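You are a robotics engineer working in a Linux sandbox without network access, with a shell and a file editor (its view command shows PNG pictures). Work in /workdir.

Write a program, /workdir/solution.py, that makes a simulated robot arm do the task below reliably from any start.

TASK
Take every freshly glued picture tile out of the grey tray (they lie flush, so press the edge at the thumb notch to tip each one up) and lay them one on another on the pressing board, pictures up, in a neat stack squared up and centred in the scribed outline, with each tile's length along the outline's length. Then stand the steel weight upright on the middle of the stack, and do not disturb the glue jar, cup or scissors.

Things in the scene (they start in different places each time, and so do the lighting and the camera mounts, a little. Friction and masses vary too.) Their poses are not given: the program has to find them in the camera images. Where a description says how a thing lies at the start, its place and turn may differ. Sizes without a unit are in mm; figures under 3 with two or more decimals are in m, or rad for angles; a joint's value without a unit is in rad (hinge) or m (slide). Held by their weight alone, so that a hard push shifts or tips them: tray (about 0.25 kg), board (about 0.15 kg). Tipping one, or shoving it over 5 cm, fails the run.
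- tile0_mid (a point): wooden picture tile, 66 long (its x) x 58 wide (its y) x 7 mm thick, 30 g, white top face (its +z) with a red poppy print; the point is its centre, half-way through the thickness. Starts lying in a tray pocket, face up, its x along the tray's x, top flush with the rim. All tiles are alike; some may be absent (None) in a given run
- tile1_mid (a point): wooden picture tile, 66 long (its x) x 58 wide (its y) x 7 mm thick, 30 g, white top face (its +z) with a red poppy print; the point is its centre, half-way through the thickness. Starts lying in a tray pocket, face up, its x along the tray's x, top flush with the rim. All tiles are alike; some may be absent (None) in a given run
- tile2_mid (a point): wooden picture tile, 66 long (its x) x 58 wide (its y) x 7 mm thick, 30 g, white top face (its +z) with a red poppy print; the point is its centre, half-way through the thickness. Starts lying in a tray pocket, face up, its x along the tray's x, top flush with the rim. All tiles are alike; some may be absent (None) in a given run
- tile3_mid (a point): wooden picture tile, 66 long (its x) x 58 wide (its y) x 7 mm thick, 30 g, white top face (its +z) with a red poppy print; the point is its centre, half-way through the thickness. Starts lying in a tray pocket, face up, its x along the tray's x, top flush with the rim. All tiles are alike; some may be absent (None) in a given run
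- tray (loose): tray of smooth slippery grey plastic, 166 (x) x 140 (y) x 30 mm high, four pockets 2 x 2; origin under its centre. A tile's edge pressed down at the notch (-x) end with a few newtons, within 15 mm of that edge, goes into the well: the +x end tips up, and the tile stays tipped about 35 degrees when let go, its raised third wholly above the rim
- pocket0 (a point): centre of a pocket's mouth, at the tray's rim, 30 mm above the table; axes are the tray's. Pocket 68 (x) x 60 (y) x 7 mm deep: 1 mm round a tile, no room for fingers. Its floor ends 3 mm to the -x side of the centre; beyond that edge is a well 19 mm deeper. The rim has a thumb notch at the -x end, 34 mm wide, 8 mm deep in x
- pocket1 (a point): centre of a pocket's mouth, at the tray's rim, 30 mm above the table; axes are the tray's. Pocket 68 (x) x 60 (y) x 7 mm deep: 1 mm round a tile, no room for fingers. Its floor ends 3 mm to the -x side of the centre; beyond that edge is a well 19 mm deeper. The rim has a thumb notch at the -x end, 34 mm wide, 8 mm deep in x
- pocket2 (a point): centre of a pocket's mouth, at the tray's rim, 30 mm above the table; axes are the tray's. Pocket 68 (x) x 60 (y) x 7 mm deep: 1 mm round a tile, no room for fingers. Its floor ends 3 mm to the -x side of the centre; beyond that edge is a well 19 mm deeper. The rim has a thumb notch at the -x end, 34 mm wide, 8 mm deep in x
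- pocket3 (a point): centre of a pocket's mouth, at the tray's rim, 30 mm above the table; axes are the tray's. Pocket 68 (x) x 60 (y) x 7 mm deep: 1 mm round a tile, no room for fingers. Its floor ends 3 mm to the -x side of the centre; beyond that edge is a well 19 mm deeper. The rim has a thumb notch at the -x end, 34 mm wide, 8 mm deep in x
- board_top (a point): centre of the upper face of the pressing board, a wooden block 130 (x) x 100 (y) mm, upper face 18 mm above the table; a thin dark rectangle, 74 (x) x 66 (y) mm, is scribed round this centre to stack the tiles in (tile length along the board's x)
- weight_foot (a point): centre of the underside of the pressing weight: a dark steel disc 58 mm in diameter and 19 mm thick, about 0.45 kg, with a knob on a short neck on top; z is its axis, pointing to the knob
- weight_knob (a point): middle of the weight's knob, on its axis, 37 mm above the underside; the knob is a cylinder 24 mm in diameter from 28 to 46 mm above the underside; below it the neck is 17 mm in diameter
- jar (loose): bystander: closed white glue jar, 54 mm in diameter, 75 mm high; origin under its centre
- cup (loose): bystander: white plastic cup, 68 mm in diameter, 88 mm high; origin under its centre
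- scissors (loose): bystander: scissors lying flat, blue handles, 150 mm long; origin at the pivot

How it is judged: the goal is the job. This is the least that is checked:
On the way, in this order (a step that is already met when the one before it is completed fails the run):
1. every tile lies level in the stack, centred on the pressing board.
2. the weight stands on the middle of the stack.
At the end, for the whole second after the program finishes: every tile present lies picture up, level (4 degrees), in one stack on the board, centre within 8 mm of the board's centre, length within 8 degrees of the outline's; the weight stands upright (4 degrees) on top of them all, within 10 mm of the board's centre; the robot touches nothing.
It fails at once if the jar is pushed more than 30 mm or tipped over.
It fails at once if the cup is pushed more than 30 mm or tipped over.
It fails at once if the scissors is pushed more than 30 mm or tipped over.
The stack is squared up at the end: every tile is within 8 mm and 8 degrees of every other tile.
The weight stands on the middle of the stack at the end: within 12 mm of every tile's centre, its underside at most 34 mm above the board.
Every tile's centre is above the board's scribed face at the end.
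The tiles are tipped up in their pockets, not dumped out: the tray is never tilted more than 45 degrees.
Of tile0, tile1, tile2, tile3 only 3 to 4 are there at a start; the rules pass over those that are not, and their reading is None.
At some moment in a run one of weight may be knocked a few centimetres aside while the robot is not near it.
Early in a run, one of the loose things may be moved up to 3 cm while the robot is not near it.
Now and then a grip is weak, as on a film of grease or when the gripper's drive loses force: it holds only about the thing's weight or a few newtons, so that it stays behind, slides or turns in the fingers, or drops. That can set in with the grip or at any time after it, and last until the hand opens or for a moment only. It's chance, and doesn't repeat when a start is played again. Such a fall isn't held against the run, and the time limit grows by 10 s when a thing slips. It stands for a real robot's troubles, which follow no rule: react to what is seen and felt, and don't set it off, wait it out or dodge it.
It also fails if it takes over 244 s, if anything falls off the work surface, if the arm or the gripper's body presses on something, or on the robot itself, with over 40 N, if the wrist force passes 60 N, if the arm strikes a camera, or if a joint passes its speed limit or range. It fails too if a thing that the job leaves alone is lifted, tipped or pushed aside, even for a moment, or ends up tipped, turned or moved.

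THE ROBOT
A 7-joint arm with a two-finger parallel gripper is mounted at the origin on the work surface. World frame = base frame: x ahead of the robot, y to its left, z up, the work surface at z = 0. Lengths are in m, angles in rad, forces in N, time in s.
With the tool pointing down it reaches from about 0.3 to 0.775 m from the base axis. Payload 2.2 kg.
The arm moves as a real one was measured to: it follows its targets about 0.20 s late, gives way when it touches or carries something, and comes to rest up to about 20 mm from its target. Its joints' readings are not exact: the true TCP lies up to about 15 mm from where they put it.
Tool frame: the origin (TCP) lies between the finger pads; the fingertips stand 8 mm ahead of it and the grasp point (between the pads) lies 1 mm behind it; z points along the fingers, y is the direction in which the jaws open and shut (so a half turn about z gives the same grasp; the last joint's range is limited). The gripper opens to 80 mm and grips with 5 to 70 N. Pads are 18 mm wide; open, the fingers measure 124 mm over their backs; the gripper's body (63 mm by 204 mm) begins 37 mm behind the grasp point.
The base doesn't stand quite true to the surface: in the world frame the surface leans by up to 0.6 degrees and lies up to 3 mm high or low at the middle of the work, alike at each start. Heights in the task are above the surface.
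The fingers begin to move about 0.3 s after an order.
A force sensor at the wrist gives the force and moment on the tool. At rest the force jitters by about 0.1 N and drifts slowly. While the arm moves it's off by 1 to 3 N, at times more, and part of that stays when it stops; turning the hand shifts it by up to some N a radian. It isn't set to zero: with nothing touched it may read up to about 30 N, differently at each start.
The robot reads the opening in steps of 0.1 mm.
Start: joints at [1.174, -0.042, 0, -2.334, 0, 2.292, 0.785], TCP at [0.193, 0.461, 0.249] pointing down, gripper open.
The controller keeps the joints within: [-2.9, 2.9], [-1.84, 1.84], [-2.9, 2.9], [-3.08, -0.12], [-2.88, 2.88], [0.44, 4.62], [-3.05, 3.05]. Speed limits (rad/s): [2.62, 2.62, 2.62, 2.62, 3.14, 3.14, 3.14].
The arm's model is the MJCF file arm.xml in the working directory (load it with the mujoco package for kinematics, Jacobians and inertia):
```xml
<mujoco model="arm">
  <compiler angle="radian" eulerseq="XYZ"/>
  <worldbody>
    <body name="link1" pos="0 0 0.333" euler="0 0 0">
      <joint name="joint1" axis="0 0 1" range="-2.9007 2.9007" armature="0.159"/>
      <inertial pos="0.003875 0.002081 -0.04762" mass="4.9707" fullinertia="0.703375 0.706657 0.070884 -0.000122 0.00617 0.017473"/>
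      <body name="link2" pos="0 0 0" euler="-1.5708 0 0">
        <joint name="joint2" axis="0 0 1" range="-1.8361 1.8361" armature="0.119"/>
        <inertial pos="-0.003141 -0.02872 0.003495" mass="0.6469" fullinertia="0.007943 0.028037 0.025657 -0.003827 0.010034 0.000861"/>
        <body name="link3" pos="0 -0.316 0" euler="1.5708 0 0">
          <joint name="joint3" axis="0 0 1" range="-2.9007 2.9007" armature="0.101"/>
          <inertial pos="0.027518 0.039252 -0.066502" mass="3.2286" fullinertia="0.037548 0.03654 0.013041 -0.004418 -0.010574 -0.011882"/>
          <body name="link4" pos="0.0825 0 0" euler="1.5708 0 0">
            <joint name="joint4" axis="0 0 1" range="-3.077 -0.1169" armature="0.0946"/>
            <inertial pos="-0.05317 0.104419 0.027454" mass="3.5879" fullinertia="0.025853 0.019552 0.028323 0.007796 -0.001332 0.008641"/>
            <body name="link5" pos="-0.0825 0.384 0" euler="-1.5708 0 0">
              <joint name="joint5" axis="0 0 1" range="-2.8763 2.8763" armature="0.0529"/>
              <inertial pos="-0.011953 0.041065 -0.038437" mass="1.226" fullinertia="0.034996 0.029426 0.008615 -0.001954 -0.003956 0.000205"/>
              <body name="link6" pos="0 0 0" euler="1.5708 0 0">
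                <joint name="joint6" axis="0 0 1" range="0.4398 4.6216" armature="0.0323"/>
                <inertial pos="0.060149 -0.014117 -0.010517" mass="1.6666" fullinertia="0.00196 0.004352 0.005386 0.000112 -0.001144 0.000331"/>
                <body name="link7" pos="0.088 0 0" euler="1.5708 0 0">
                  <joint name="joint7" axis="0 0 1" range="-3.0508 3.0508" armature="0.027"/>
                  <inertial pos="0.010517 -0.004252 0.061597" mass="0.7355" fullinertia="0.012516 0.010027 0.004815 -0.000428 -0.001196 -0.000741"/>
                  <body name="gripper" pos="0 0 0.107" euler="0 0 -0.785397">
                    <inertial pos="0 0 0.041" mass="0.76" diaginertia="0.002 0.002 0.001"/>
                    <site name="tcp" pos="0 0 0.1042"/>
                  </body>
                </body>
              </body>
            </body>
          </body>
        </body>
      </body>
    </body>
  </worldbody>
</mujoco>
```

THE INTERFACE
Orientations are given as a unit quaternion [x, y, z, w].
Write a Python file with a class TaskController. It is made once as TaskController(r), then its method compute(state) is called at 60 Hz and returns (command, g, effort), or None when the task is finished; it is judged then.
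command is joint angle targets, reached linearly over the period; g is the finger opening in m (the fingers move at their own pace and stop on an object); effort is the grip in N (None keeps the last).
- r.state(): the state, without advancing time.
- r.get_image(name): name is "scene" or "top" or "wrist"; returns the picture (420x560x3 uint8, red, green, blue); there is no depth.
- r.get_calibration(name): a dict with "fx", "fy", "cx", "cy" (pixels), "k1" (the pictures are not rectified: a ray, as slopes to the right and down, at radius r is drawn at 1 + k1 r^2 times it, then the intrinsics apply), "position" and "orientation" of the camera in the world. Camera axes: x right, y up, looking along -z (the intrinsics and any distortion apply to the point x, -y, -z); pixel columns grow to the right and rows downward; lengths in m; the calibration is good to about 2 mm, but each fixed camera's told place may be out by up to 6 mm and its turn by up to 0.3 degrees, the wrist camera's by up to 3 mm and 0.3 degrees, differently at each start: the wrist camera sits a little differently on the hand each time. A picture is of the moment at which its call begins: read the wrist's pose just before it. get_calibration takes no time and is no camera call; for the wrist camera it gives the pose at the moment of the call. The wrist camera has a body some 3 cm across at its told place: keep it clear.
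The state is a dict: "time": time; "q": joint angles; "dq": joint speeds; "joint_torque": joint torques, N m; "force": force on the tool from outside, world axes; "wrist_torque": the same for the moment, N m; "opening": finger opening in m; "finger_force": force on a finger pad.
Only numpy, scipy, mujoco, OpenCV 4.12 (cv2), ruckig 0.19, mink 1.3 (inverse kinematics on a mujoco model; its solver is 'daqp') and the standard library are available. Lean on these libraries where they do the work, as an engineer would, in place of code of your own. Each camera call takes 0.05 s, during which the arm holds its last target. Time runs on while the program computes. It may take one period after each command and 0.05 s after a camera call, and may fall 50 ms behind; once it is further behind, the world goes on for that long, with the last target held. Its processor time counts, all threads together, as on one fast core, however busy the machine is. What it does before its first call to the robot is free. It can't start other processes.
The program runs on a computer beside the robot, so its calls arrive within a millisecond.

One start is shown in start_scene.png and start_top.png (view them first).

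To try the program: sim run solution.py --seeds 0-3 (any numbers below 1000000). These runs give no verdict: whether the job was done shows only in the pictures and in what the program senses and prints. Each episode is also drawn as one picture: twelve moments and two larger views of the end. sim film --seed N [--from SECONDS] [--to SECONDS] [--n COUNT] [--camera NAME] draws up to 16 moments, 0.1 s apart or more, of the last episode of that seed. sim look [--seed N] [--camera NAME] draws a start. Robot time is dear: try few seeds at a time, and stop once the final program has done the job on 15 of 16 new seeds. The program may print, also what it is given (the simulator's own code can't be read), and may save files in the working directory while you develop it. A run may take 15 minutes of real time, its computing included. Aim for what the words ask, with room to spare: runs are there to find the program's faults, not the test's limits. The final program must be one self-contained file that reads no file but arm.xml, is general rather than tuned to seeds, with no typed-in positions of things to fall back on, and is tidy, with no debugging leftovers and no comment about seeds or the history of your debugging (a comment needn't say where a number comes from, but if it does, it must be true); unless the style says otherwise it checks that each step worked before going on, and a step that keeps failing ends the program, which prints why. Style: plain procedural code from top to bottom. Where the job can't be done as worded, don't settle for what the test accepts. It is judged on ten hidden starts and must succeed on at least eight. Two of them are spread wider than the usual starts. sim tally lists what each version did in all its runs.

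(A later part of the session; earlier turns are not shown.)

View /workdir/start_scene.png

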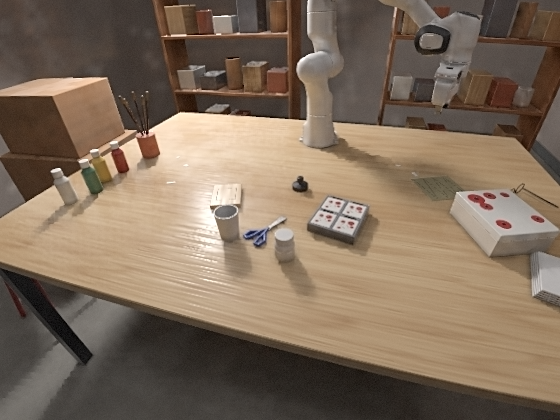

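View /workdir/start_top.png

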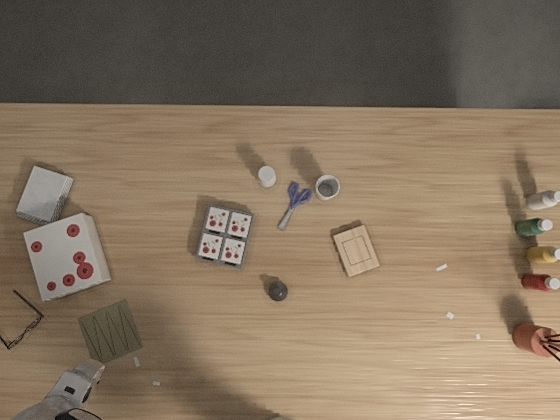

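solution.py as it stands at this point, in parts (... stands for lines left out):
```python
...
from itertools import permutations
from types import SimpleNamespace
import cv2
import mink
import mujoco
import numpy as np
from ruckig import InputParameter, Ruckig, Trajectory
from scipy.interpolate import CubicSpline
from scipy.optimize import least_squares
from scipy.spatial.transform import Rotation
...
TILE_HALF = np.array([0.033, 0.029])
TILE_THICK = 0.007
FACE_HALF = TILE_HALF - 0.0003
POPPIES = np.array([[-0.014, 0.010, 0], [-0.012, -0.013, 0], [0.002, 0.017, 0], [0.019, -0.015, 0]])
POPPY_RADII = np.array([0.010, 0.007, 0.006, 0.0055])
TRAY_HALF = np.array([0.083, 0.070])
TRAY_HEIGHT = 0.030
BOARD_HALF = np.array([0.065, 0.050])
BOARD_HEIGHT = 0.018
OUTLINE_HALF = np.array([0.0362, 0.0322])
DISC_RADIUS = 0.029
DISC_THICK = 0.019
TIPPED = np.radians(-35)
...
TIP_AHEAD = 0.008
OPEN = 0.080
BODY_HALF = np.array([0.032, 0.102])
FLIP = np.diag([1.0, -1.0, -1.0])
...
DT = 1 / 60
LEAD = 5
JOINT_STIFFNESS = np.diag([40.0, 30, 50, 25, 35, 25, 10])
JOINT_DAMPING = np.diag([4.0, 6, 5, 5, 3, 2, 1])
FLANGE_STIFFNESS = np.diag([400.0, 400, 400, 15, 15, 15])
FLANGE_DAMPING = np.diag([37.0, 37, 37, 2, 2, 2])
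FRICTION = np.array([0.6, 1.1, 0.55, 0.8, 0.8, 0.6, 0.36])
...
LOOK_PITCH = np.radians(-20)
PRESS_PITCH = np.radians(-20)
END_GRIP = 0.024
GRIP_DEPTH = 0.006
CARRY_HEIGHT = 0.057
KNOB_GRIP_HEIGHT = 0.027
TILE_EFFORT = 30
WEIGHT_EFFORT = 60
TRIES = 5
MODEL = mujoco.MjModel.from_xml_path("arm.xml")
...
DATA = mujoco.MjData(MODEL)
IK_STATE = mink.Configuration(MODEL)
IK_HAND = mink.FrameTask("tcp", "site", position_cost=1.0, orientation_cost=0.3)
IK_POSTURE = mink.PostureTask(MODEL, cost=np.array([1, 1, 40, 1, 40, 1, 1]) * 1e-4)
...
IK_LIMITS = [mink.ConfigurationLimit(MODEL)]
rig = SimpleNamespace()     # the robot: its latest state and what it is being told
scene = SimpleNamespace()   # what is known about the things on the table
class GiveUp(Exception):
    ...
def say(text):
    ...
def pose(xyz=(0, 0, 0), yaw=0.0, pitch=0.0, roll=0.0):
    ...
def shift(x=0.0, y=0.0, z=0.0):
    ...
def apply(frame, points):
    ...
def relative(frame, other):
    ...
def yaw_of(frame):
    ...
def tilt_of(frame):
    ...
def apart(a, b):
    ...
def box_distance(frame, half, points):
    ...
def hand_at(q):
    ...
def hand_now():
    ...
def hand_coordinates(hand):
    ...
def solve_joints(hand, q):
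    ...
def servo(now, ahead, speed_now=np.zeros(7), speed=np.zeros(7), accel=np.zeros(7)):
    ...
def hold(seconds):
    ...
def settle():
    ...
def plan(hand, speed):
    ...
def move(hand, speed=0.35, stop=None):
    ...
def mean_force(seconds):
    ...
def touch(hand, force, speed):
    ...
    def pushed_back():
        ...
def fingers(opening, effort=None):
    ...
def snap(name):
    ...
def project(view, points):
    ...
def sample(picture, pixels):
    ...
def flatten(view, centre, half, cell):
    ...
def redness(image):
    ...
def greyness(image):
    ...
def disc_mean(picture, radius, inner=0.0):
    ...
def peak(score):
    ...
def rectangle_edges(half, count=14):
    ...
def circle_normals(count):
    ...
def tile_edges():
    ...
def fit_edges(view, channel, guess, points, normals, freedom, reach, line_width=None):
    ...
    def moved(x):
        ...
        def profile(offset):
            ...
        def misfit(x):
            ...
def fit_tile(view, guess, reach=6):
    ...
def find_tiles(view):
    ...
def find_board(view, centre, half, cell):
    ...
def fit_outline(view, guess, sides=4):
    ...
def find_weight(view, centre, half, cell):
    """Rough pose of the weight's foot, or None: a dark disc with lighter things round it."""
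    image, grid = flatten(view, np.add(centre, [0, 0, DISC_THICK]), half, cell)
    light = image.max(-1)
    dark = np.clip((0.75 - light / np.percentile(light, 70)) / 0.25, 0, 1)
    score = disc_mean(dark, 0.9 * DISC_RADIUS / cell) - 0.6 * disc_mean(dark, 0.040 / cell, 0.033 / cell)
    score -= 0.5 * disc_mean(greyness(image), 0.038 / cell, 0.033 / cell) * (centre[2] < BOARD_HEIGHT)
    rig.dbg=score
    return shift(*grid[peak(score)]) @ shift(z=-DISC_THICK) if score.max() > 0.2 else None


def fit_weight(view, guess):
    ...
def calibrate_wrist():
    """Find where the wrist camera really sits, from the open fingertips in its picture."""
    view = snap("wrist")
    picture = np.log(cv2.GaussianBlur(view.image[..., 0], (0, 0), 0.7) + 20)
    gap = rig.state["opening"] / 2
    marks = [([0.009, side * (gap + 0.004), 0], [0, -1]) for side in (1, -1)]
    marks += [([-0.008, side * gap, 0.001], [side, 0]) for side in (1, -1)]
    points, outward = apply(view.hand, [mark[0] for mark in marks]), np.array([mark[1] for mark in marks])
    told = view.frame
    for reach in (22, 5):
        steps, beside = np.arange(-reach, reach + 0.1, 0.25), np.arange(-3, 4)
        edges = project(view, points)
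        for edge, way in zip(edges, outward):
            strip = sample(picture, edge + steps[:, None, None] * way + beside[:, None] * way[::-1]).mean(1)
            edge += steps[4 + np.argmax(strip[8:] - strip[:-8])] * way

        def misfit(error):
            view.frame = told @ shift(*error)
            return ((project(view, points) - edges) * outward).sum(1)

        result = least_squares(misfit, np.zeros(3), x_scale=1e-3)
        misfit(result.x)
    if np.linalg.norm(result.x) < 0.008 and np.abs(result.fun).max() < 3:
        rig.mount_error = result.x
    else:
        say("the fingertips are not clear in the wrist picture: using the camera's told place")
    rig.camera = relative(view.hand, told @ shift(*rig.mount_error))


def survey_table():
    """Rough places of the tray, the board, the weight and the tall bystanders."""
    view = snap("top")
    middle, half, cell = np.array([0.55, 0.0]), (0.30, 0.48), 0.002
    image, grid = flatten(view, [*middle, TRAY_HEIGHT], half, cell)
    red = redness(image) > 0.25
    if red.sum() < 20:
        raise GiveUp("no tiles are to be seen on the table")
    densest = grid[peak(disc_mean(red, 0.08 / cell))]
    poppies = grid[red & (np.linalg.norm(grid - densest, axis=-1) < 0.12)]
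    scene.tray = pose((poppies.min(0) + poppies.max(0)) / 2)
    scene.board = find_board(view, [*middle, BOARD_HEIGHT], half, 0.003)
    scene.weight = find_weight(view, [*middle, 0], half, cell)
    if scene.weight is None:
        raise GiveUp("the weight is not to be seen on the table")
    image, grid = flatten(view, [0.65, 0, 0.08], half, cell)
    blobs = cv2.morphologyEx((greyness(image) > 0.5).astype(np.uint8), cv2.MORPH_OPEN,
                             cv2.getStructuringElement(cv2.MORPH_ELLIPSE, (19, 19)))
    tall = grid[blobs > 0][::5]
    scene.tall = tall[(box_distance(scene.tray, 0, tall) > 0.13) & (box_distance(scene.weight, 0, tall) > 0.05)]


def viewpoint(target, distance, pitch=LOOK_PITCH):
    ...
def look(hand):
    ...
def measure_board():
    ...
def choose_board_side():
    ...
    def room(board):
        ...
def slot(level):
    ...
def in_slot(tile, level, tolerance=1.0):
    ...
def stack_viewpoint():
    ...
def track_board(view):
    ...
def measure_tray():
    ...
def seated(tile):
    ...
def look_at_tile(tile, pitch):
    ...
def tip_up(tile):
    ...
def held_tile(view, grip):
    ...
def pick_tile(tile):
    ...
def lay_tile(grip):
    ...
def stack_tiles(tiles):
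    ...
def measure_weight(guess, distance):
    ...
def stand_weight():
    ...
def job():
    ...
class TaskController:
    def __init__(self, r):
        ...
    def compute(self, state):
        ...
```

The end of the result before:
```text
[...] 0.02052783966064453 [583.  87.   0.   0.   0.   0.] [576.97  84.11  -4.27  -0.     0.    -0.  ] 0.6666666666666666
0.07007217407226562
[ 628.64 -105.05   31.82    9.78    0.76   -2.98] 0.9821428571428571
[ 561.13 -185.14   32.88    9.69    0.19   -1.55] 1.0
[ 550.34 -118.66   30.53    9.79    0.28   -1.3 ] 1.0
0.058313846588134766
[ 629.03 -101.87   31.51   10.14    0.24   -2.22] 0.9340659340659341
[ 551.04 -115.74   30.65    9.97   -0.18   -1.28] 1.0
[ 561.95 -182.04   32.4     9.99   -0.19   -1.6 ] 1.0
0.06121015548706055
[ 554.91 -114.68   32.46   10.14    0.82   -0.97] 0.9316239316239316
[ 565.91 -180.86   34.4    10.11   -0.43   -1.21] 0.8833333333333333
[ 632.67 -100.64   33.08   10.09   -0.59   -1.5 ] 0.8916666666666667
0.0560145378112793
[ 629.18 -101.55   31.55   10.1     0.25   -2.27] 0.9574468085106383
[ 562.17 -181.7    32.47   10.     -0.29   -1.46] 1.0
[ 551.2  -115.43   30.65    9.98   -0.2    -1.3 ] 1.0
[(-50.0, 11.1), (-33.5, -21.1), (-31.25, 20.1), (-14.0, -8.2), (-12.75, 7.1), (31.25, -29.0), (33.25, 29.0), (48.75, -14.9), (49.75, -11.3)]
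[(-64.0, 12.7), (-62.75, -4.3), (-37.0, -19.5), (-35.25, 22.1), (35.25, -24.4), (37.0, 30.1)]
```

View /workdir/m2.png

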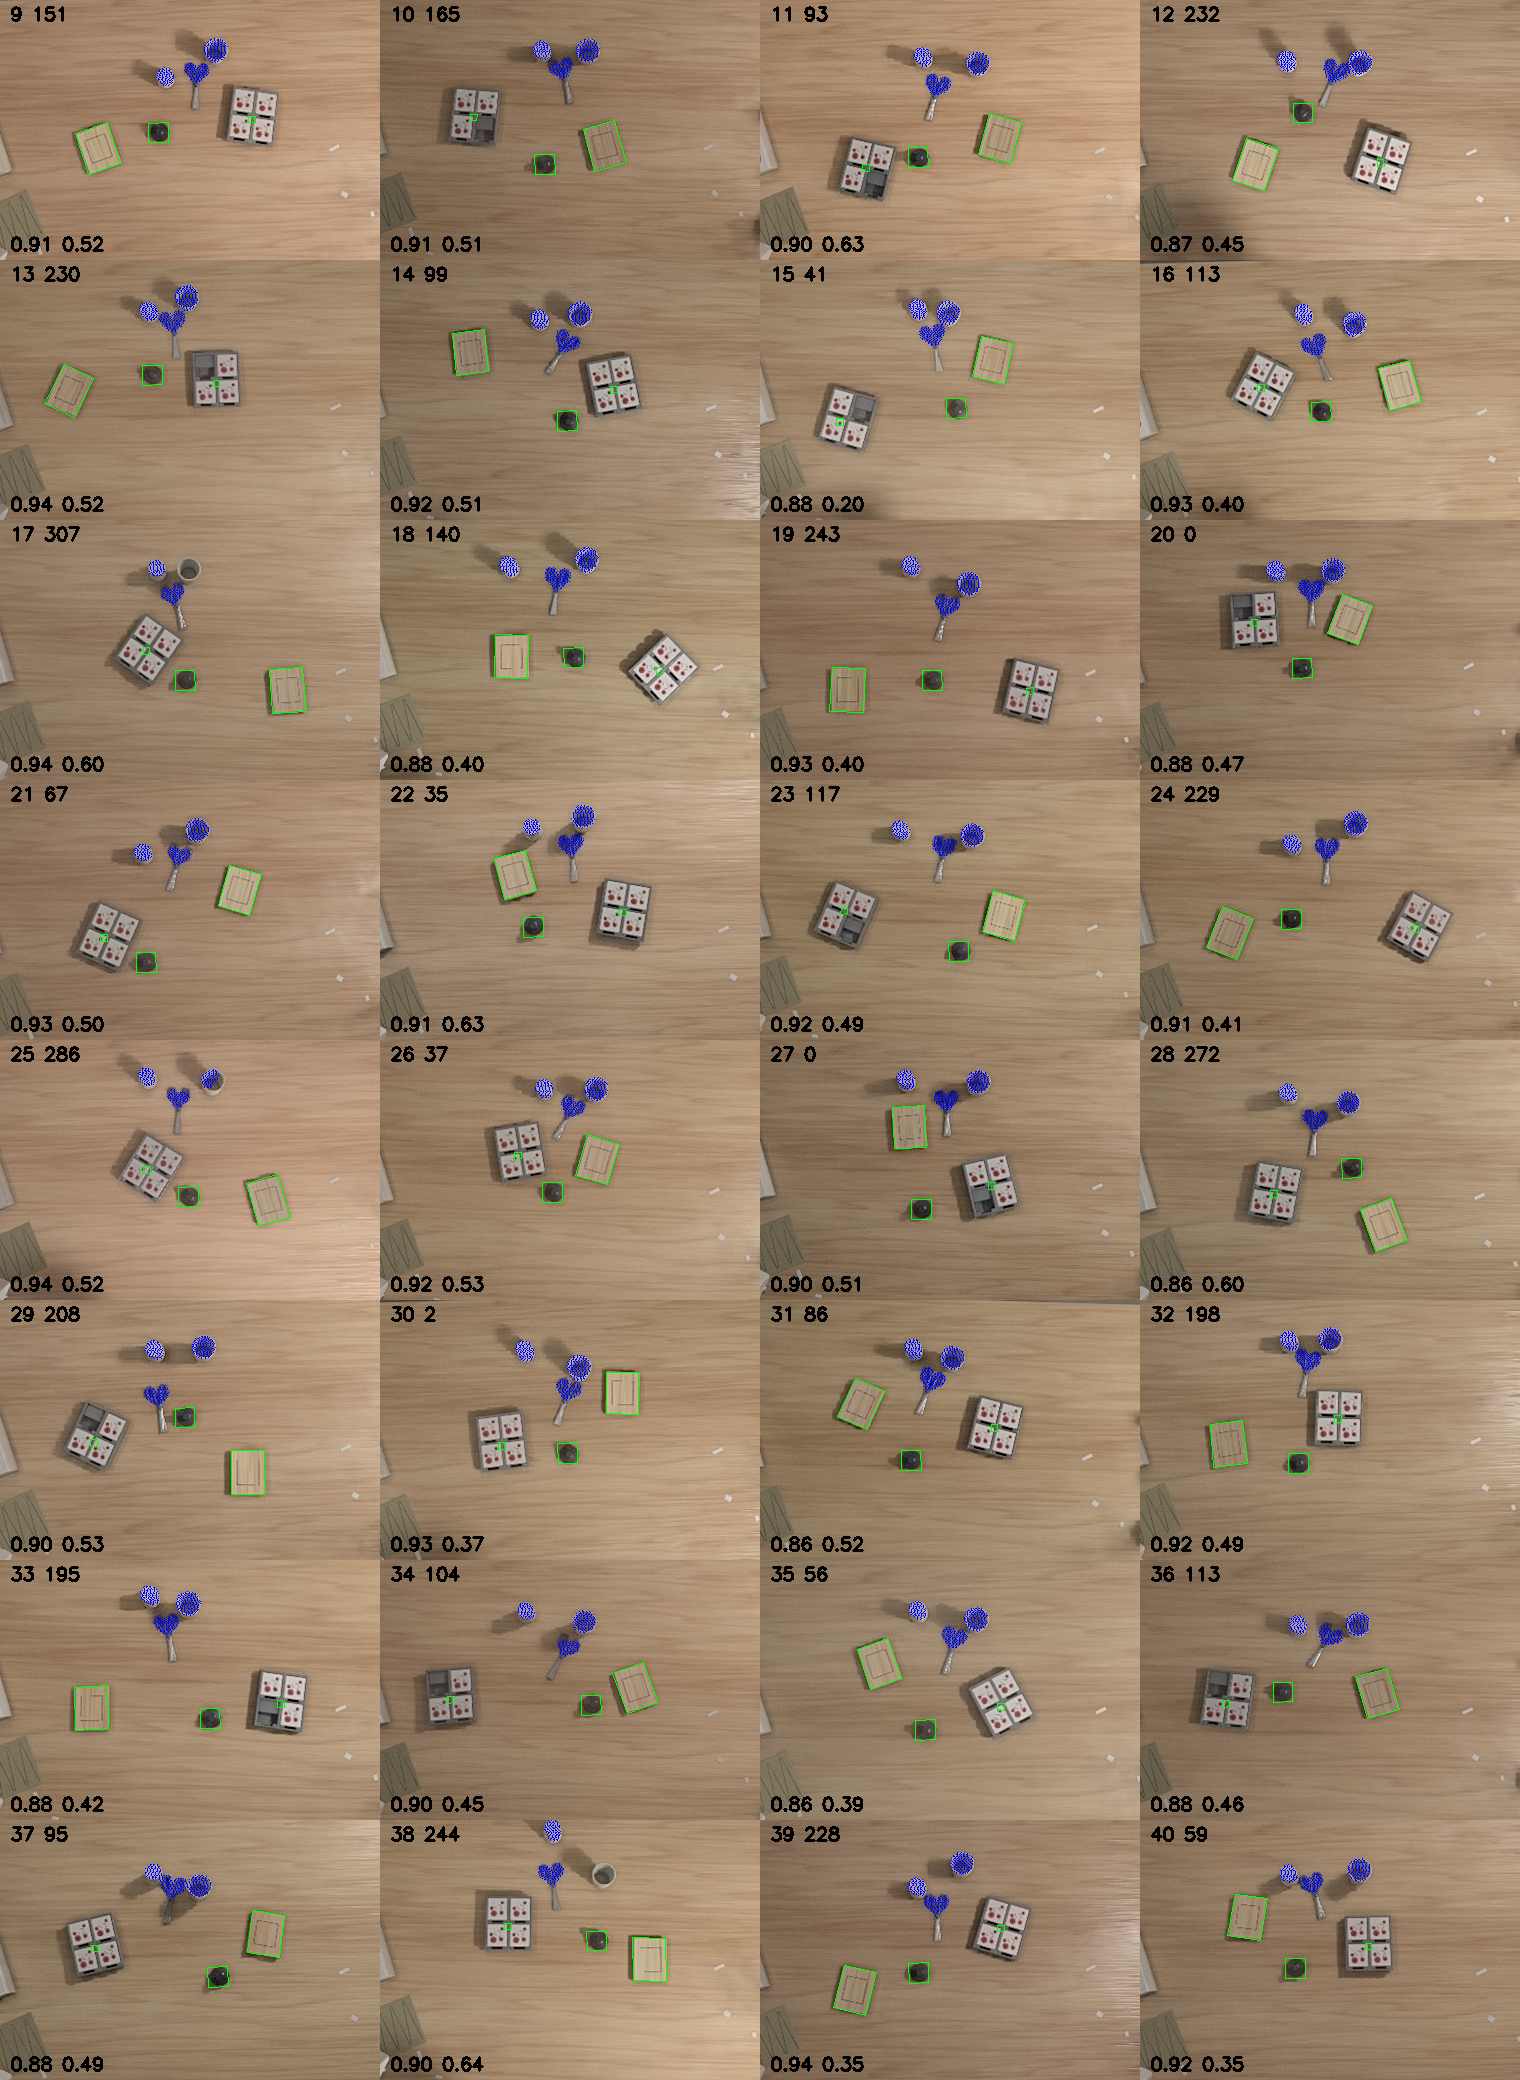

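```bash
cd /workdir; cat > dev/ed.py <<'E'
import re
class Ed:
    def __init__(s): s.s=open('/workdir/solution.py').read()
    def fn(s,name,new):
        m=re.search(r'^def '+name+r'\(.*?(?=^\n\n(?:def |# ---|class ))',s.s,re.S|re.M); s.s=s.s[:m.start()]+new.strip('\n')+'\n'+s.s[m.end():]
    def sub(s,a,b):
        assert a in s.s,a; s.s=s.s.replace(a,b)
    def save(s): open('/workdir/solution.py','w').write(s.s)
E
python - <<'E'
import sys; sys.path.insert(0,'dev')
from ed import Ed
e=Ed()
e.sub('''    blobs = cv2.morphologyEx((greyness(image) > 0.5).astype(np.uint8), cv2.MORPH_OPEN,
                             cv2.getStructuringElement(cv2.MORPH_ELLIPSE, (19, 19)))
    tall = grid[blobs > 0][::5]
''','''    blue = disc_mean(image[..., 2] > 1.2 * image[..., 0], 0.012 / cell) > 0.1
    white = (greyness(image) > 0.05) & ~blue
    cores = disc_mean(white, 0.022 / cell) > 0.7
    tall = grid[white & (disc_mean(cores, 0.02 / cell) > 0.001)][::5]
''')
e.sub('gap = rig.state["opening"] / 2','gap = OPEN / 2')
e.sub("score.max() > 0.2 else","score.max() > 0.45 else")
e.save()
E
python dev/t1.py >/dev/null
cat > dev/tail.py <<'E'


# ======== development logging
import pickle as _pk, time as _time, os as _os
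_shots, _log, _moves = [], [], []
_snap, _move, _TC = snap, move, TaskController
def snap(name):
    v = _snap(name)
    _shots.append(dict(vars(v), image=v.image.astype(np.uint8), name=name, t=rig.state['time'], opening=rig.state['opening']))
    return v
def move(hand, speed=0.35, stop=None):
    t0 = rig.state['time']
    out = yield from _move(hand, speed, stop)
    _moves.append((t0, rig.state['time'], hand, hand_now(), out, speed))
    return out
class TaskController(_TC):
    def compute(self, state):
        try:
            out = _TC.compute(self, state)
        except Exception:
            import traceback; print(traceback.format_exc()); out = None
        _log.append(dict(state, ref=rig.joints, bias=rig.bias, g=rig.opening))
        if out is None:
            snap('top'); snap('scene')
            key = '%d' % (_time.time() * 10 % 1e7)
            print('dump', key, 'mount', (rig.mount_error * 1e3).round(2))
            _pk.dump((_log, _shots, _moves, {k: v for k, v in vars(scene).items()}), open('dev/d_%s.pkl' % key, 'wb'))
        return out
E
cat > dev/go.sh <<'E'
#!/bin/bash
# go.sh seeds [extra tail]
cd /workdir; cat solution.py $2 dev/tail.py > dev/dbg.py; sim run dev/dbg.py --seeds $1 | tee dev/last.txt
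awk '/^seed [0-9]+:/{s=$2; sub(":","",s)} /dump /{print "mv dev/d_"$2".pkl dev/s"s".pkl"}' dev/last.txt | sh
E
chmod +x dev/go.sh
cat > dev/show.py <<'E'
import sys,pickle; sys.path.insert(0,'.')
from solution import *
np.set_printoptions(precision=1,suppress=True,linewidth=200)
def d(T): return np.r_[T[:3,3]*1000,Rotation.from_matrix(T[:3,:3]).as_euler('ZYX',degrees=True)]
def load(s):
    log,shots,moves,sc=pickle.load(open(f'dev/s{s}.pkl','rb'))
    return log,[SimpleNamespace(**dict(x,image=x['image'].astype(np.float32))) for x in shots],moves,sc
if __name__=='__main__':
    log,shots,moves,sc=load(sys.argv[1]); a,b=float(sys.argv[2]),float(sys.argv[3])
    ims=[]
    for v in shots:
        if a<=v.t<=b:
            im=v.image.astype(np.uint8)[...,::-1].copy(); cv2.putText(im,'%.1f'%v.t,(5,25),0,.9,(0,255,255),2); ims.append(cv2.resize(im,None,fx=.75,fy=.75,interpolation=cv2.INTER_AREA))
    ims=ims[:20]; ims+=[ims[0]*0]*(-len(ims)%4)
    cv2.imwrite('m.png',np.vstack([np.hstack(ims[i:i+4]) for i in range(0,len(ims),4)]))
    t=np.array([l['time'] for l in log])
    if len(sys.argv)>4:
      for t0,t1,h,n,out,sp in moves:
        if a<=t0<=b:
            L=[l for l in log if t0<=l['time']<=t1+.2]; F=np.array([l['force'] for l in L])-L[0]['force']
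            E=max(np.linalg.norm(hand_at(l['q'])[:3,3]-hand_at(l['ref'])[:3,3]) for l in L)*1e3
            print('%.1f-%.1f'%(t0,t1),d(h),'err',d(n)[:3]-d(h)[:3],'maxerr %.1f'%E,out,'F',F[np.abs(F).argmax(0),[0,1,2]],'open %.1f ff %.1f'%(L[-1]['opening']*1e3,L[-1]['finger_force']))
E
dev/go.sh 1; python dev/show.py 1 0 60 m
```

View /workdir/m.png

```text
seed 1: ran (96.72 s, 0.33 s of it while the program computed)
  peaks (forces smoothed over 0.04 s; joint_speed as a share of its limit): {'wrist_N': 6.5, 'joint_speed': 0.37}
  printed:
      29.3 s  [array([2.4, 2.4, 2.5])]
      53.7 s  [array([-0. ,  1.5,  2.4])]
      77.8 s  [array([0.2, 2. , 2.5])]
      95.1 s  [ -0.26612    -11.42884369  -1.53444057]
      95.1 s  done
    dump 2143727 mount [ 1.68 -1.57  3.32]
seed 1 drawn, picture: /workdir/pics/film_2_1.png
1 run
0.0-2.5 [580.8 283.7 159.5  -2.    0.    0. ] err [ 1.   0.1 -0.5] maxerr 2.9 False F [-3.1  1.3  1.8] open 80.0 ff 0.0
3.1-5.5 [ 507.5 -130.9  189.4    0.   -20.     0. ] err [-0.4 -0.4 -0.1] maxerr 1.5 False F [-1.4 -1.5 -1.6] open 80.0 ff 0.0
5.5-6.6 [ 538.7 -154.6  190.9   10.   -20.     0. ] err [ 0.3 -0.8 -0.2] maxerr 1.2 False F [ 1.1  1.1 -0.6] open 80.0 ff 0.0
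7.1-8.5 [ 574.5 -116.    80.5    9.7  -20.    -0. ] err [ 0.4  0.  -1. ] maxerr 1.7 False F [-0.9 -1.2 -1.3] open 0.5 ff 0.0
8.9-10.0 [ 608.4 -102.4   39.8   10.1  -20.    -0. ] err [ 0.4  0.3 -1. ] maxerr 1.8 False F [ 1.1  0.7 -0.7] open 0.5 ff 0.0
10.9-12.1 [ 608.4 -102.4   14.8   10.1  -20.    -0. ] err [ 0.5 -0.5  8.3] maxerr 2.7 True F [-2.8  0.5  6.5] open 0.5 ff 0.2
12.2-13.0 [ 604.5 -103.1   45.8   10.1  -20.     0. ] err [-0.1  0.1  0.4] maxerr 1.0 False F [ 1.2 -0.6 -1.8] open 0.5 ff 0.0
13.0-14.4 [ 560.1 -116.    63.8   10.1  -35.     0. ] err [-0.6  0.4  0.4] maxerr 1.6 False F [-1.  -0.7 -1.3] open 80.0 ff 0.0
15.0-16.1 [637.  -94.5  52.5  10.6 -35.8  -1.5] err [ 0.8  0.7 -0.4] maxerr 1.4 False F [-1.1 -0.8 -1. ] open 74.0 ff 0.0
17.0-18.0 [647.5 -93.   37.9  10.6 -35.8  -1.5] err [0.4 0.2 0.5] maxerr 1.6 False F [-0.5  0.6  1.5] open 74.0 ff 0.3
18.6-19.6 [653.8 -91.8  74.6  10.6 -35.8  -1.5] err [-0.1 -0.2  0.6] maxerr 3.7 False F [ 0.6  0.5 -1.9] open 57.7 ff 30.0
19.6-21.3 [653.8 -91.8  58.   10.6   0.    0. ] err [ 0.   0.  -0.3] maxerr 2.8 False F [1.5 0.9 1.2] open 57.7 ff 30.0
21.3-23.4 [568.1 303.1  54.6  -3.5  -0.   -0. ] err [ 0.1  0.4 -0.4] maxerr 2.2 False F [-1.1 -1.8 -1. ] open 57.7 ff 30.0
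23.4-24.6 [628.3 271.4  25.1  -2.8   0.7  -1.4] err [ 0.6 -0.3 -0.6] maxerr 1.1 False F [1.2 1.4 0.8] open 57.7 ff 30.0
25.4-26.0 [628.3 271.4  13.1  -2.8   0.7  -1.4] err [-0.2 -0.3  8.6] maxerr 1.4 True F [-2.8 -1.3  8. ] open 57.7 ff 30.0
26.0-26.3 [628.1 271.2  22.2  -2.8   0.7  -1.4] err [0.3 0.1 0.2] maxerr 0.4 False F [ 1.  -0.5 -2.3] open 57.7 ff 30.0
26.8-27.5 [628.3 271.4  33.1  -2.8   0.7  -1.4] err [ 0.1 -0.2  0.1] maxerr 0.4 False F [0.4 0.4 0.5] open 72.0 ff 0.0
27.5-28.6 [568.1 303.1  54.6  -3.5  -0.   -0. ] err [-0.6 -0.2  0.6] maxerr 1.0 False F [-0.9  0.6 -0.7] open 72.0 ff 0.0
29.3-33.1 [ 496.9 -130.    79.    10.1  -20.    -0. ] err [-0.7 -0.4 -0.1] maxerr 1.6 False F [-1.3 -1.1 -1.2] open 0.5 ff 0.0
33.2-34.4 [ 530.4 -113.6   38.9   10.2  -20.     0. ] err [ 0.5  0.4 -0.7] maxerr 1.1 False F [ 0.6  0.7 -1. ] open 0.5 ff 0.0
35.0-36.1 [ 530.4 -113.6   13.9   10.2  -20.     0. ] err [0.5 0.  7.6] maxerr 1.9 True F [-2.5  1.1  6. ] open 0.5 ff 0.4
36.3-37.1 [ 526.5 -114.3   44.9   10.2  -20.     0. ] err [-0.1  0.1  0.4] maxerr 1.0 False F [ 1.4 -1.1 -2.4] open 0.5 ff 0.0
37.1-38.5 [ 482.1 -127.2   62.9   10.2  -35.     0. ] err [-0.1  0.3  0.3] maxerr 1.4 False F [-1.4  0.9 -1.6] open 80.0 ff 0.0
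39.0-40.1 [ 558.1 -105.8   51.8   10.8  -36.1   -1.2] err [ 0.8  0.8 -0.4] maxerr 1.4 False F [-1.7  0.8  0.7] open 74.0 ff 0.0
40.7-41.6 [ 568.6 -104.2   37.3   10.8  -36.1   -1.2] err [0.2 0.2 0.1] maxerr 1.4 False F [-0.6  0.5  1.1] open 74.0 ff 0.4
42.2-43.3 [ 574.9 -102.9   74.    10.8  -36.1   -1.2] err [-0.1 -0.   0.6] maxerr 2.2 False F [ 0.6  0.7 -1.7] open 57.7 ff 30.0
43.3-45.0 [ 574.9 -102.9   58.    10.8    0.     0. ] err [-0.1  0.4 -0.1] maxerr 2.8 False F [ 1.7 -0.7  1.6] open 57.7 ff 30.0
45.0-47.2 [566.2 301.8  54.6  -3.   -0.   -0. ] err [ 0.3  0.6 -0.3] maxerr 2.2 False F [-1.4  2.   1.4] open 57.7 ff 30.0
47.7-48.9 [626.  270.7  32.2  -1.4   0.2  -1.3] err [ 0.6 -0.2 -0.7] maxerr 1.7 False F [1.  0.7 0.6] open 57.7 ff 30.0
49.8-50.4 [626.  270.7  20.2  -1.4   0.2  -1.3] err [-0.3 -0.2  8.1] maxerr 1.4 True F [-1.6 -0.7  4.5] open 57.7 ff 30.0
50.4-50.7 [625.6 270.6  28.8  -1.4   0.2  -1.3] err [0.2 0.2 0.3] maxerr 0.5 False F [ 1.6  0.9 -3.5] open 57.7 ff 30.0
51.2-51.9 [626.  270.7  40.2  -1.4   0.2  -1.3] err [-0.  -0.1  0.1] maxerr 0.7 False F [ 0.5  0.6 -0.7] open 72.0 ff 0.0
51.9-52.9 [566.  301.5  54.6  -2.6  -0.   -0. ] err [-0.5 -0.1  0.6] maxerr 0.9 False F [-1.3  0.8 -0.7] open 72.0 ff 0.0
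53.7-57.2 [ 507.7 -196.2   81.3    9.9  -20.     0. ] err [-0.3 -0.5 -0. ] maxerr 1.7 False F [ 1.   1.3 -1.3] open 0.5 ff 0.0
57.2-58.3 [ 539.9 -181.5   39.2    9.9  -20.     0. ] err [ 0.5  0.4 -0.8] maxerr 1.1 False F [-0.9 -0.8  1. ] open 0.5 ff 0.0
58.9-60.1 [ 539.9 -181.5   14.2    9.9  -20.     0. ] err [ 0.6 -0.3  8. ] maxerr 2.4 True F [-2.6  0.7  6.4] open 0.5 ff 0.1
```

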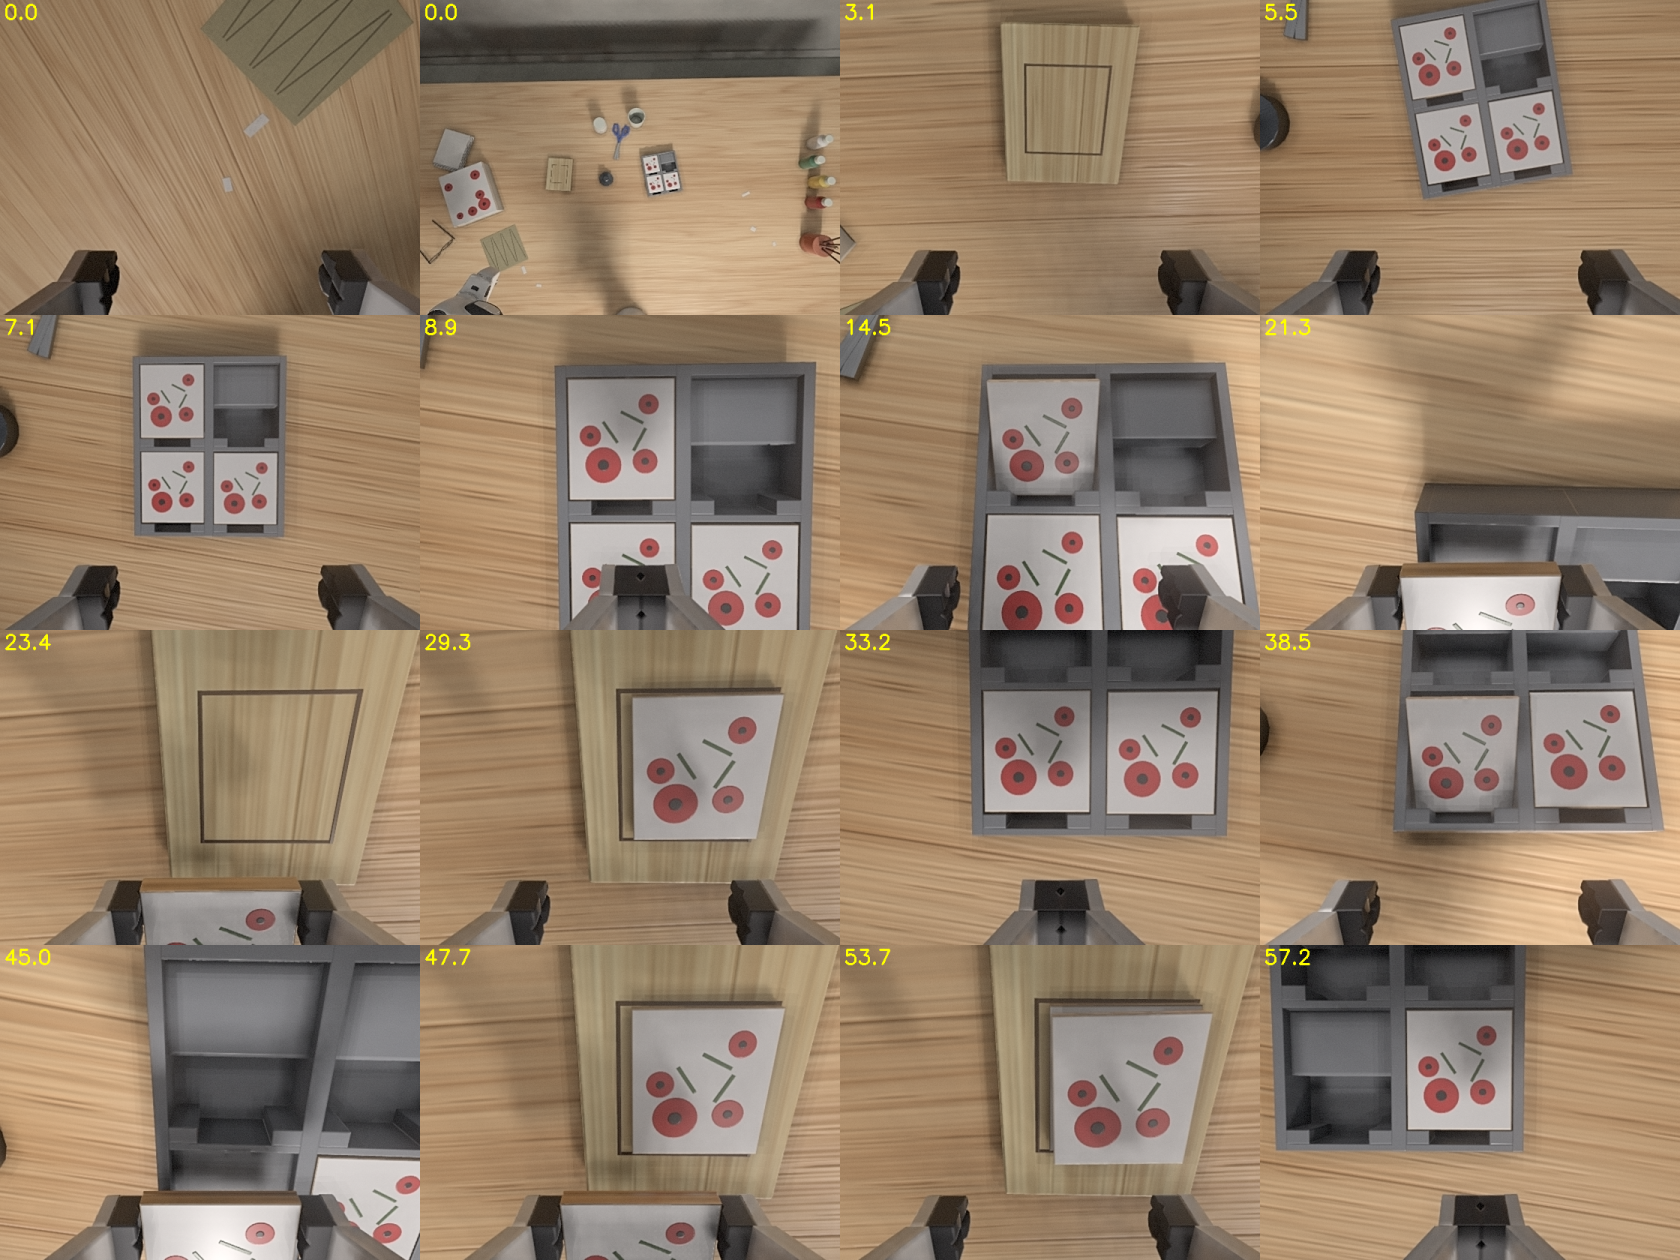

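```bash
cd /workdir; python dev/show.py 1 77 100 m
```

View /workdir/m.png

```text
77.8-79.7 [508.2  95.1 167.    0.  -20.    0. ] err [-0.8 -0.5  0.4] maxerr 2.3 False F [-1.8  1.6 -1.3] open 59.9 ff 0.0
80.0-81.6 [493.1  44.9  85.6   0.  -20.    0. ] err [ 0.   0.3 -0.2] maxerr 0.8 False F [0.9 0.9 1. ] open 59.9 ff 0.0
81.7-83.1 [548.9  53.7  52.2  -0.   -0.    0. ] err [ 0.7 -0.4 -0.4] maxerr 1.2 False F [1.5 0.6 1.2] open 59.9 ff 0.0
83.9-85.0 [548.9  53.7  22.2  -0.   -0.    0. ] err [ 0.3 -0.  -0.1] maxerr 1.3 False F [-1.  -0.4  3.1] open 59.9 ff 0.2
85.9-86.9 [548.9  53.7  75.6   0.    0.    0. ] err [ 0.4  0.  -1.1] maxerr 6.1 False F [ 1.1 -0.7 -5.9] open 22.6 ff 60.0
87.2-88.8 [602.8 271.1  75.6   0.    0.    0. ] err [ 0.4  0.8 -0.6] maxerr 1.8 False F [ 1.4 -1.7 -0.9] open 22.6 ff 60.0
89.7-91.4 [602.8 271.1  58.6   0.    0.    0. ] err [0.5 0.2 3.2] maxerr 3.2 False F [-1.4 -0.5  5.5] open 22.6 ff 60.2
92.1-93.0 [603.8 271.6 101.4  -0.   -0.2   0.1] err [ 0.1 -0.1 -2.4] maxerr 5.9 False F [ 1.  -2.4 -4.6] open 59.9 ff 0.0
93.0-94.7 [546.4 266.2 105.8   0.  -20.    0. ] err [-0.4  0.1  0.6] maxerr 2.4 False F [-1.3 -1.   0.9] open 59.9 ff 0.0
```

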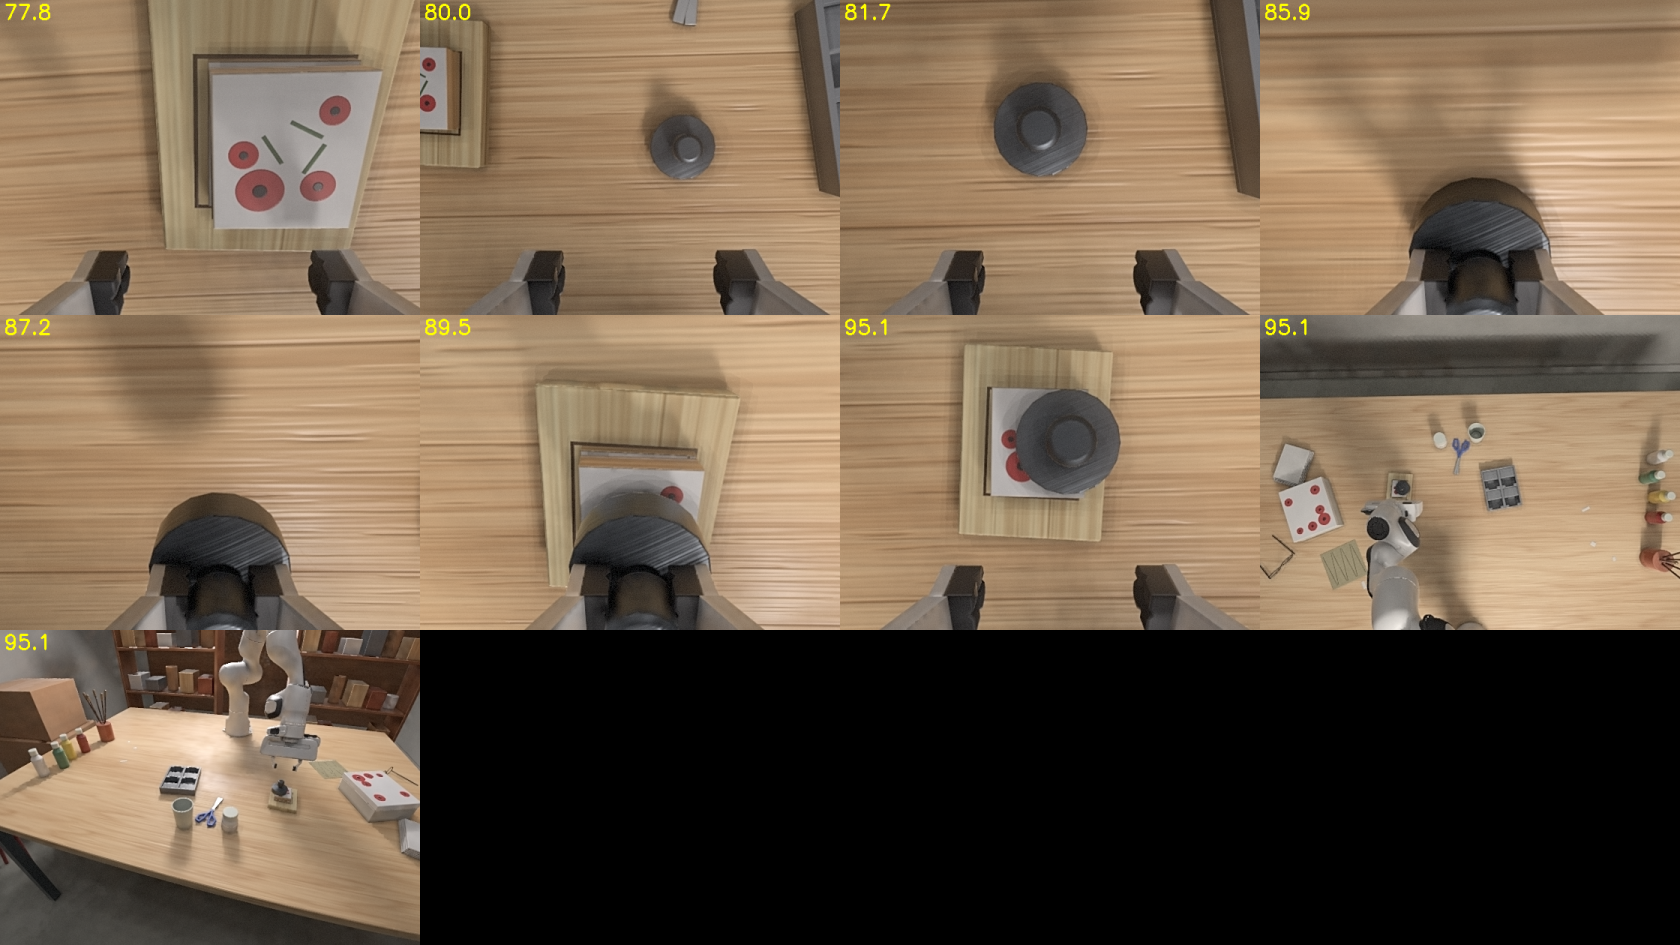

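```bash
cd /workdir; sim film --seed 1 --from 90.4 --to 94.9 --n 16 --camera wrist; python - <<'E'
import sys; sys.path.insert(0,'dev')
from show import *
log,shots,moves,sc=load(1)
f0=[l for l in log if l['time']>83.5][0]['force']
for l in [l for l in log if 90.3<l['time']<94][::4]: print('%.2f'%l['time'],d(hand_at(l['q'])),l['force']-f0,l['opening']*1e3//.1/10,round(l['finger_force'],1))
E
```

```text
picture: /workdir/pics/part_0_1.png
90.31 [602.3 271.   70.2  -0.    0.    0. ] [ 0.1 -0.  -3.9] 22.6 60.0
90.38 [602.2 271.   69.1  -0.    0.    0. ] [ 0.4  0.1 -3.9] 22.6 60.0
90.44 [602.2 271.   68.1  -0.    0.    0. ] [ 0.   0.2 -3.8] 22.6 60.0
90.51 [602.1 270.9  67.2  -0.    0.    0. ] [-0.1 -0.1 -3.9] 22.6 60.0
90.58 [602.  270.8  66.5  -0.    0.   -0. ] [ 0.   0.3 -3.7] 22.6 60.0
90.64 [601.9 270.8  65.8  -0.    0.1  -0. ] [ 0.1 -0.1 -4. ] 22.6 60.0
90.71 [602.2 270.9  65.1  -0.    0.    0. ] [-0.1  0.3 -3.8] 22.6 60.0
90.78 [602.4 271.   64.5  -0.   -0.    0. ] [-0.   0.1 -3.7] 22.6 60.0
90.84 [602.4 271.   63.7  -0.    0.    0. ] [ 0.   0.  -3.7] 22.6 60.0
90.91 [602.6 271.1  62.9  -0.   -0.    0. ] [ 0.1  0.1 -3.8] 22.6 60.0
90.97 [602.7 271.2  62.1  -0.   -0.    0. ] [ 0.1  0.  -3.8] 22.6 60.0
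91.04 [603.  271.2  61.9  -0.   -0.    0. ] [-0.1  0.3 -3.2] 22.6 60.0
91.11 [603.2 271.3  61.8  -0.   -0.1   0. ] [-0.7  0.2 -1.3] 22.6 60.1
91.17 [603.3 271.3  61.8  -0.   -0.1   0. ] [-0.7 -0.  -0.5] 22.6 60.1
91.24 [603.3 271.3  61.8  -0.   -0.1   0. ] [-0.8 -0.2 -0.6] 22.6 60.1
91.31 [603.3 271.3  61.8  -0.   -0.1   0. ] [-0.6  0.  -0.2] 22.6 60.1
91.38 [603.3 271.3  61.7  -0.   -0.1   0. ] [-0.8 -0.1  0.5] 22.6 60.2
91.44 [603.3 271.3  61.7  -0.   -0.1   0. ] [-0.9 -0.2  0.8] 22.6 60.2
91.51 [603.3 271.3  61.7  -0.   -0.1   0. ] [-1.  -0.1  1.1] 22.6 60.2
91.58 [603.3 271.3  61.7  -0.   -0.1   0. ] [-1.1 -0.1  1.8] 22.6 60.2
91.64 [603.3 271.3  61.7  -0.   -0.1   0. ] [-1.4  0.   2.2] 22.6 60.2
91.71 [603.4 271.4  61.6  -0.   -0.1   0.1] [-0.5  2.   2.1] 24.8 1.0
91.78 [603.8 271.6  61.7  -0.   -0.2   0.1] [-0.2  1.4  2.7] 30.3 1.2
91.84 [603.9 271.6  61.7  -0.   -0.3   0.1] [0.  1.4 3. ] 36.7 1.4
91.91 [603.9 271.7  61.7  -0.   -0.3   0.1] [-0.2  1.9  3.3] 43.3 1.5
91.97 [603.9 271.6  61.7  -0.   -0.3   0.1] [-0.   1.5  3. ] 49.9 1.3
92.04 [603.8 271.6  61.5  -0.   -0.2   0.1] [-0.2  1.2  3.4] 56.3 1.6
92.11 [603.8 271.6  61.4  -0.   -0.2   0.1] [0.  1.6 3.5] 59.0 1.7
92.17 [603.8 271.6  61.3  -0.   -0.2   0.1] [0.1 1.4 4.1] 59.8 2.0
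92.24 [603.7 271.6  61.3  -0.   -0.2   0.1] [0.5 1.4 4.2] 59.9 2.0
92.31 [603.7 271.5  61.3  -0.   -0.2   0.1] [0.8 1.5 4.3] 59.9 2.1
92.38 [603.4 271.4  61.8  -0.   -0.1   0.1] [-0.2  2.2  2.1] 59.9 1.6
92.44 [602.3 270.8  63.3  -0.    0.1  -0. ] [-0.4  0.3 -0.9] 59.9 0.0
92.51 [601.9 270.6  66.5  -0.    0.2  -0.1] [-0.3 -0.1 -0.8] 59.9 0.0
92.58 [602.1 270.7  71.8  -0.    0.2  -0.1] [ 0.  -0.4 -0.4] 59.9 0.0
92.64 [602.4 270.8  78.5  -0.    0.2  -0.1] [-0.3 -0.3 -0.2] 59.9 0.0
92.71 [602.9 271.   85.5  -0.    0.1  -0. ] [-0.3 -0.   0.3] 59.9 0.0
92.78 [603.3 271.2  91.5  -0.   -0.    0. ] [0.3 0.2 0.6] 59.9 0.0
92.84 [603.4 271.3  95.5  -0.   -0.1   0. ] [0.  0.3 0.7] 59.9 0.0
92.91 [603.6 271.4  97.6  -0.   -0.1   0.1] [ 0.1 -0.   0.5] 59.9 0.0
92.97 [603.8 271.5  98.5  -0.   -0.2   0.1] [0.2 0.  0.3] 59.9 0.0
93.04 [603.9 271.5  99.   -0.   -0.2   0.1] [ 0.1  0.2 -0.2] 59.9 0.0
93.11 [604.  271.6  99.5  -0.   -0.2   0.1] [0.3 0.1 0.1] 59.9 0.0
93.17 [604.1 271.6 100.   -0.   -0.2   0.1] [ 0.4 -0.2  0. ] 59.9 0.0
93.24 [604.1 271.3 100.5   0.1  -0.3   0. ] [ 0.   0.  -0.1] 59.9 0.0
93.31 [603.8 270.8 101.    0.2  -0.4  -0.1] [-0.   0.1 -0.3] 59.9 0.0
93.38 [603.  270.6 101.5   0.2  -0.7   0. ] [ 0.4  0.1 -0.2] 59.9 0.0
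93.44 [601.7 270.2 101.9   0.2  -1.1   0.1] [ 0.2 -0.2 -0.1] 59.9 0.0
93.51 [599.7 269.7 102.2   0.2  -1.9  -0. ] [ 0.5 -0.4 -0.1] 59.9 0.0
93.58 [596.9 270.  102.3   0.2  -2.8   0.1] [ 0.7 -0.9 -0.2] 59.9 0.0
93.64 [593.3 270.2 102.4   0.2  -3.9   0.1] [ 0.1  0.2 -0.1] 59.9 0.0
93.71 [589.3 270.3 102.5   0.1  -5.3   0.1] [0.4 0.4 0.4] 59.9 0.0
93.78 [585.1 270.1 102.6   0.1  -6.7   0.1] [-0.1  0.1 -0.1] 59.9 0.0
93.84 [580.6 269.8 102.9   0.1  -8.2   0.1] [-0.1  0.1  0.3] 59.9 0.0
93.91 [576.2 269.4 103.2   0.   -9.7   0.1] [-0.6 -0.1 -0.1] 59.9 0.0
93.97 [571.8 268.9 103.6  -0.  -11.2   0.1] [-0.1 -0.4  0.1] 59.9 0.0
```

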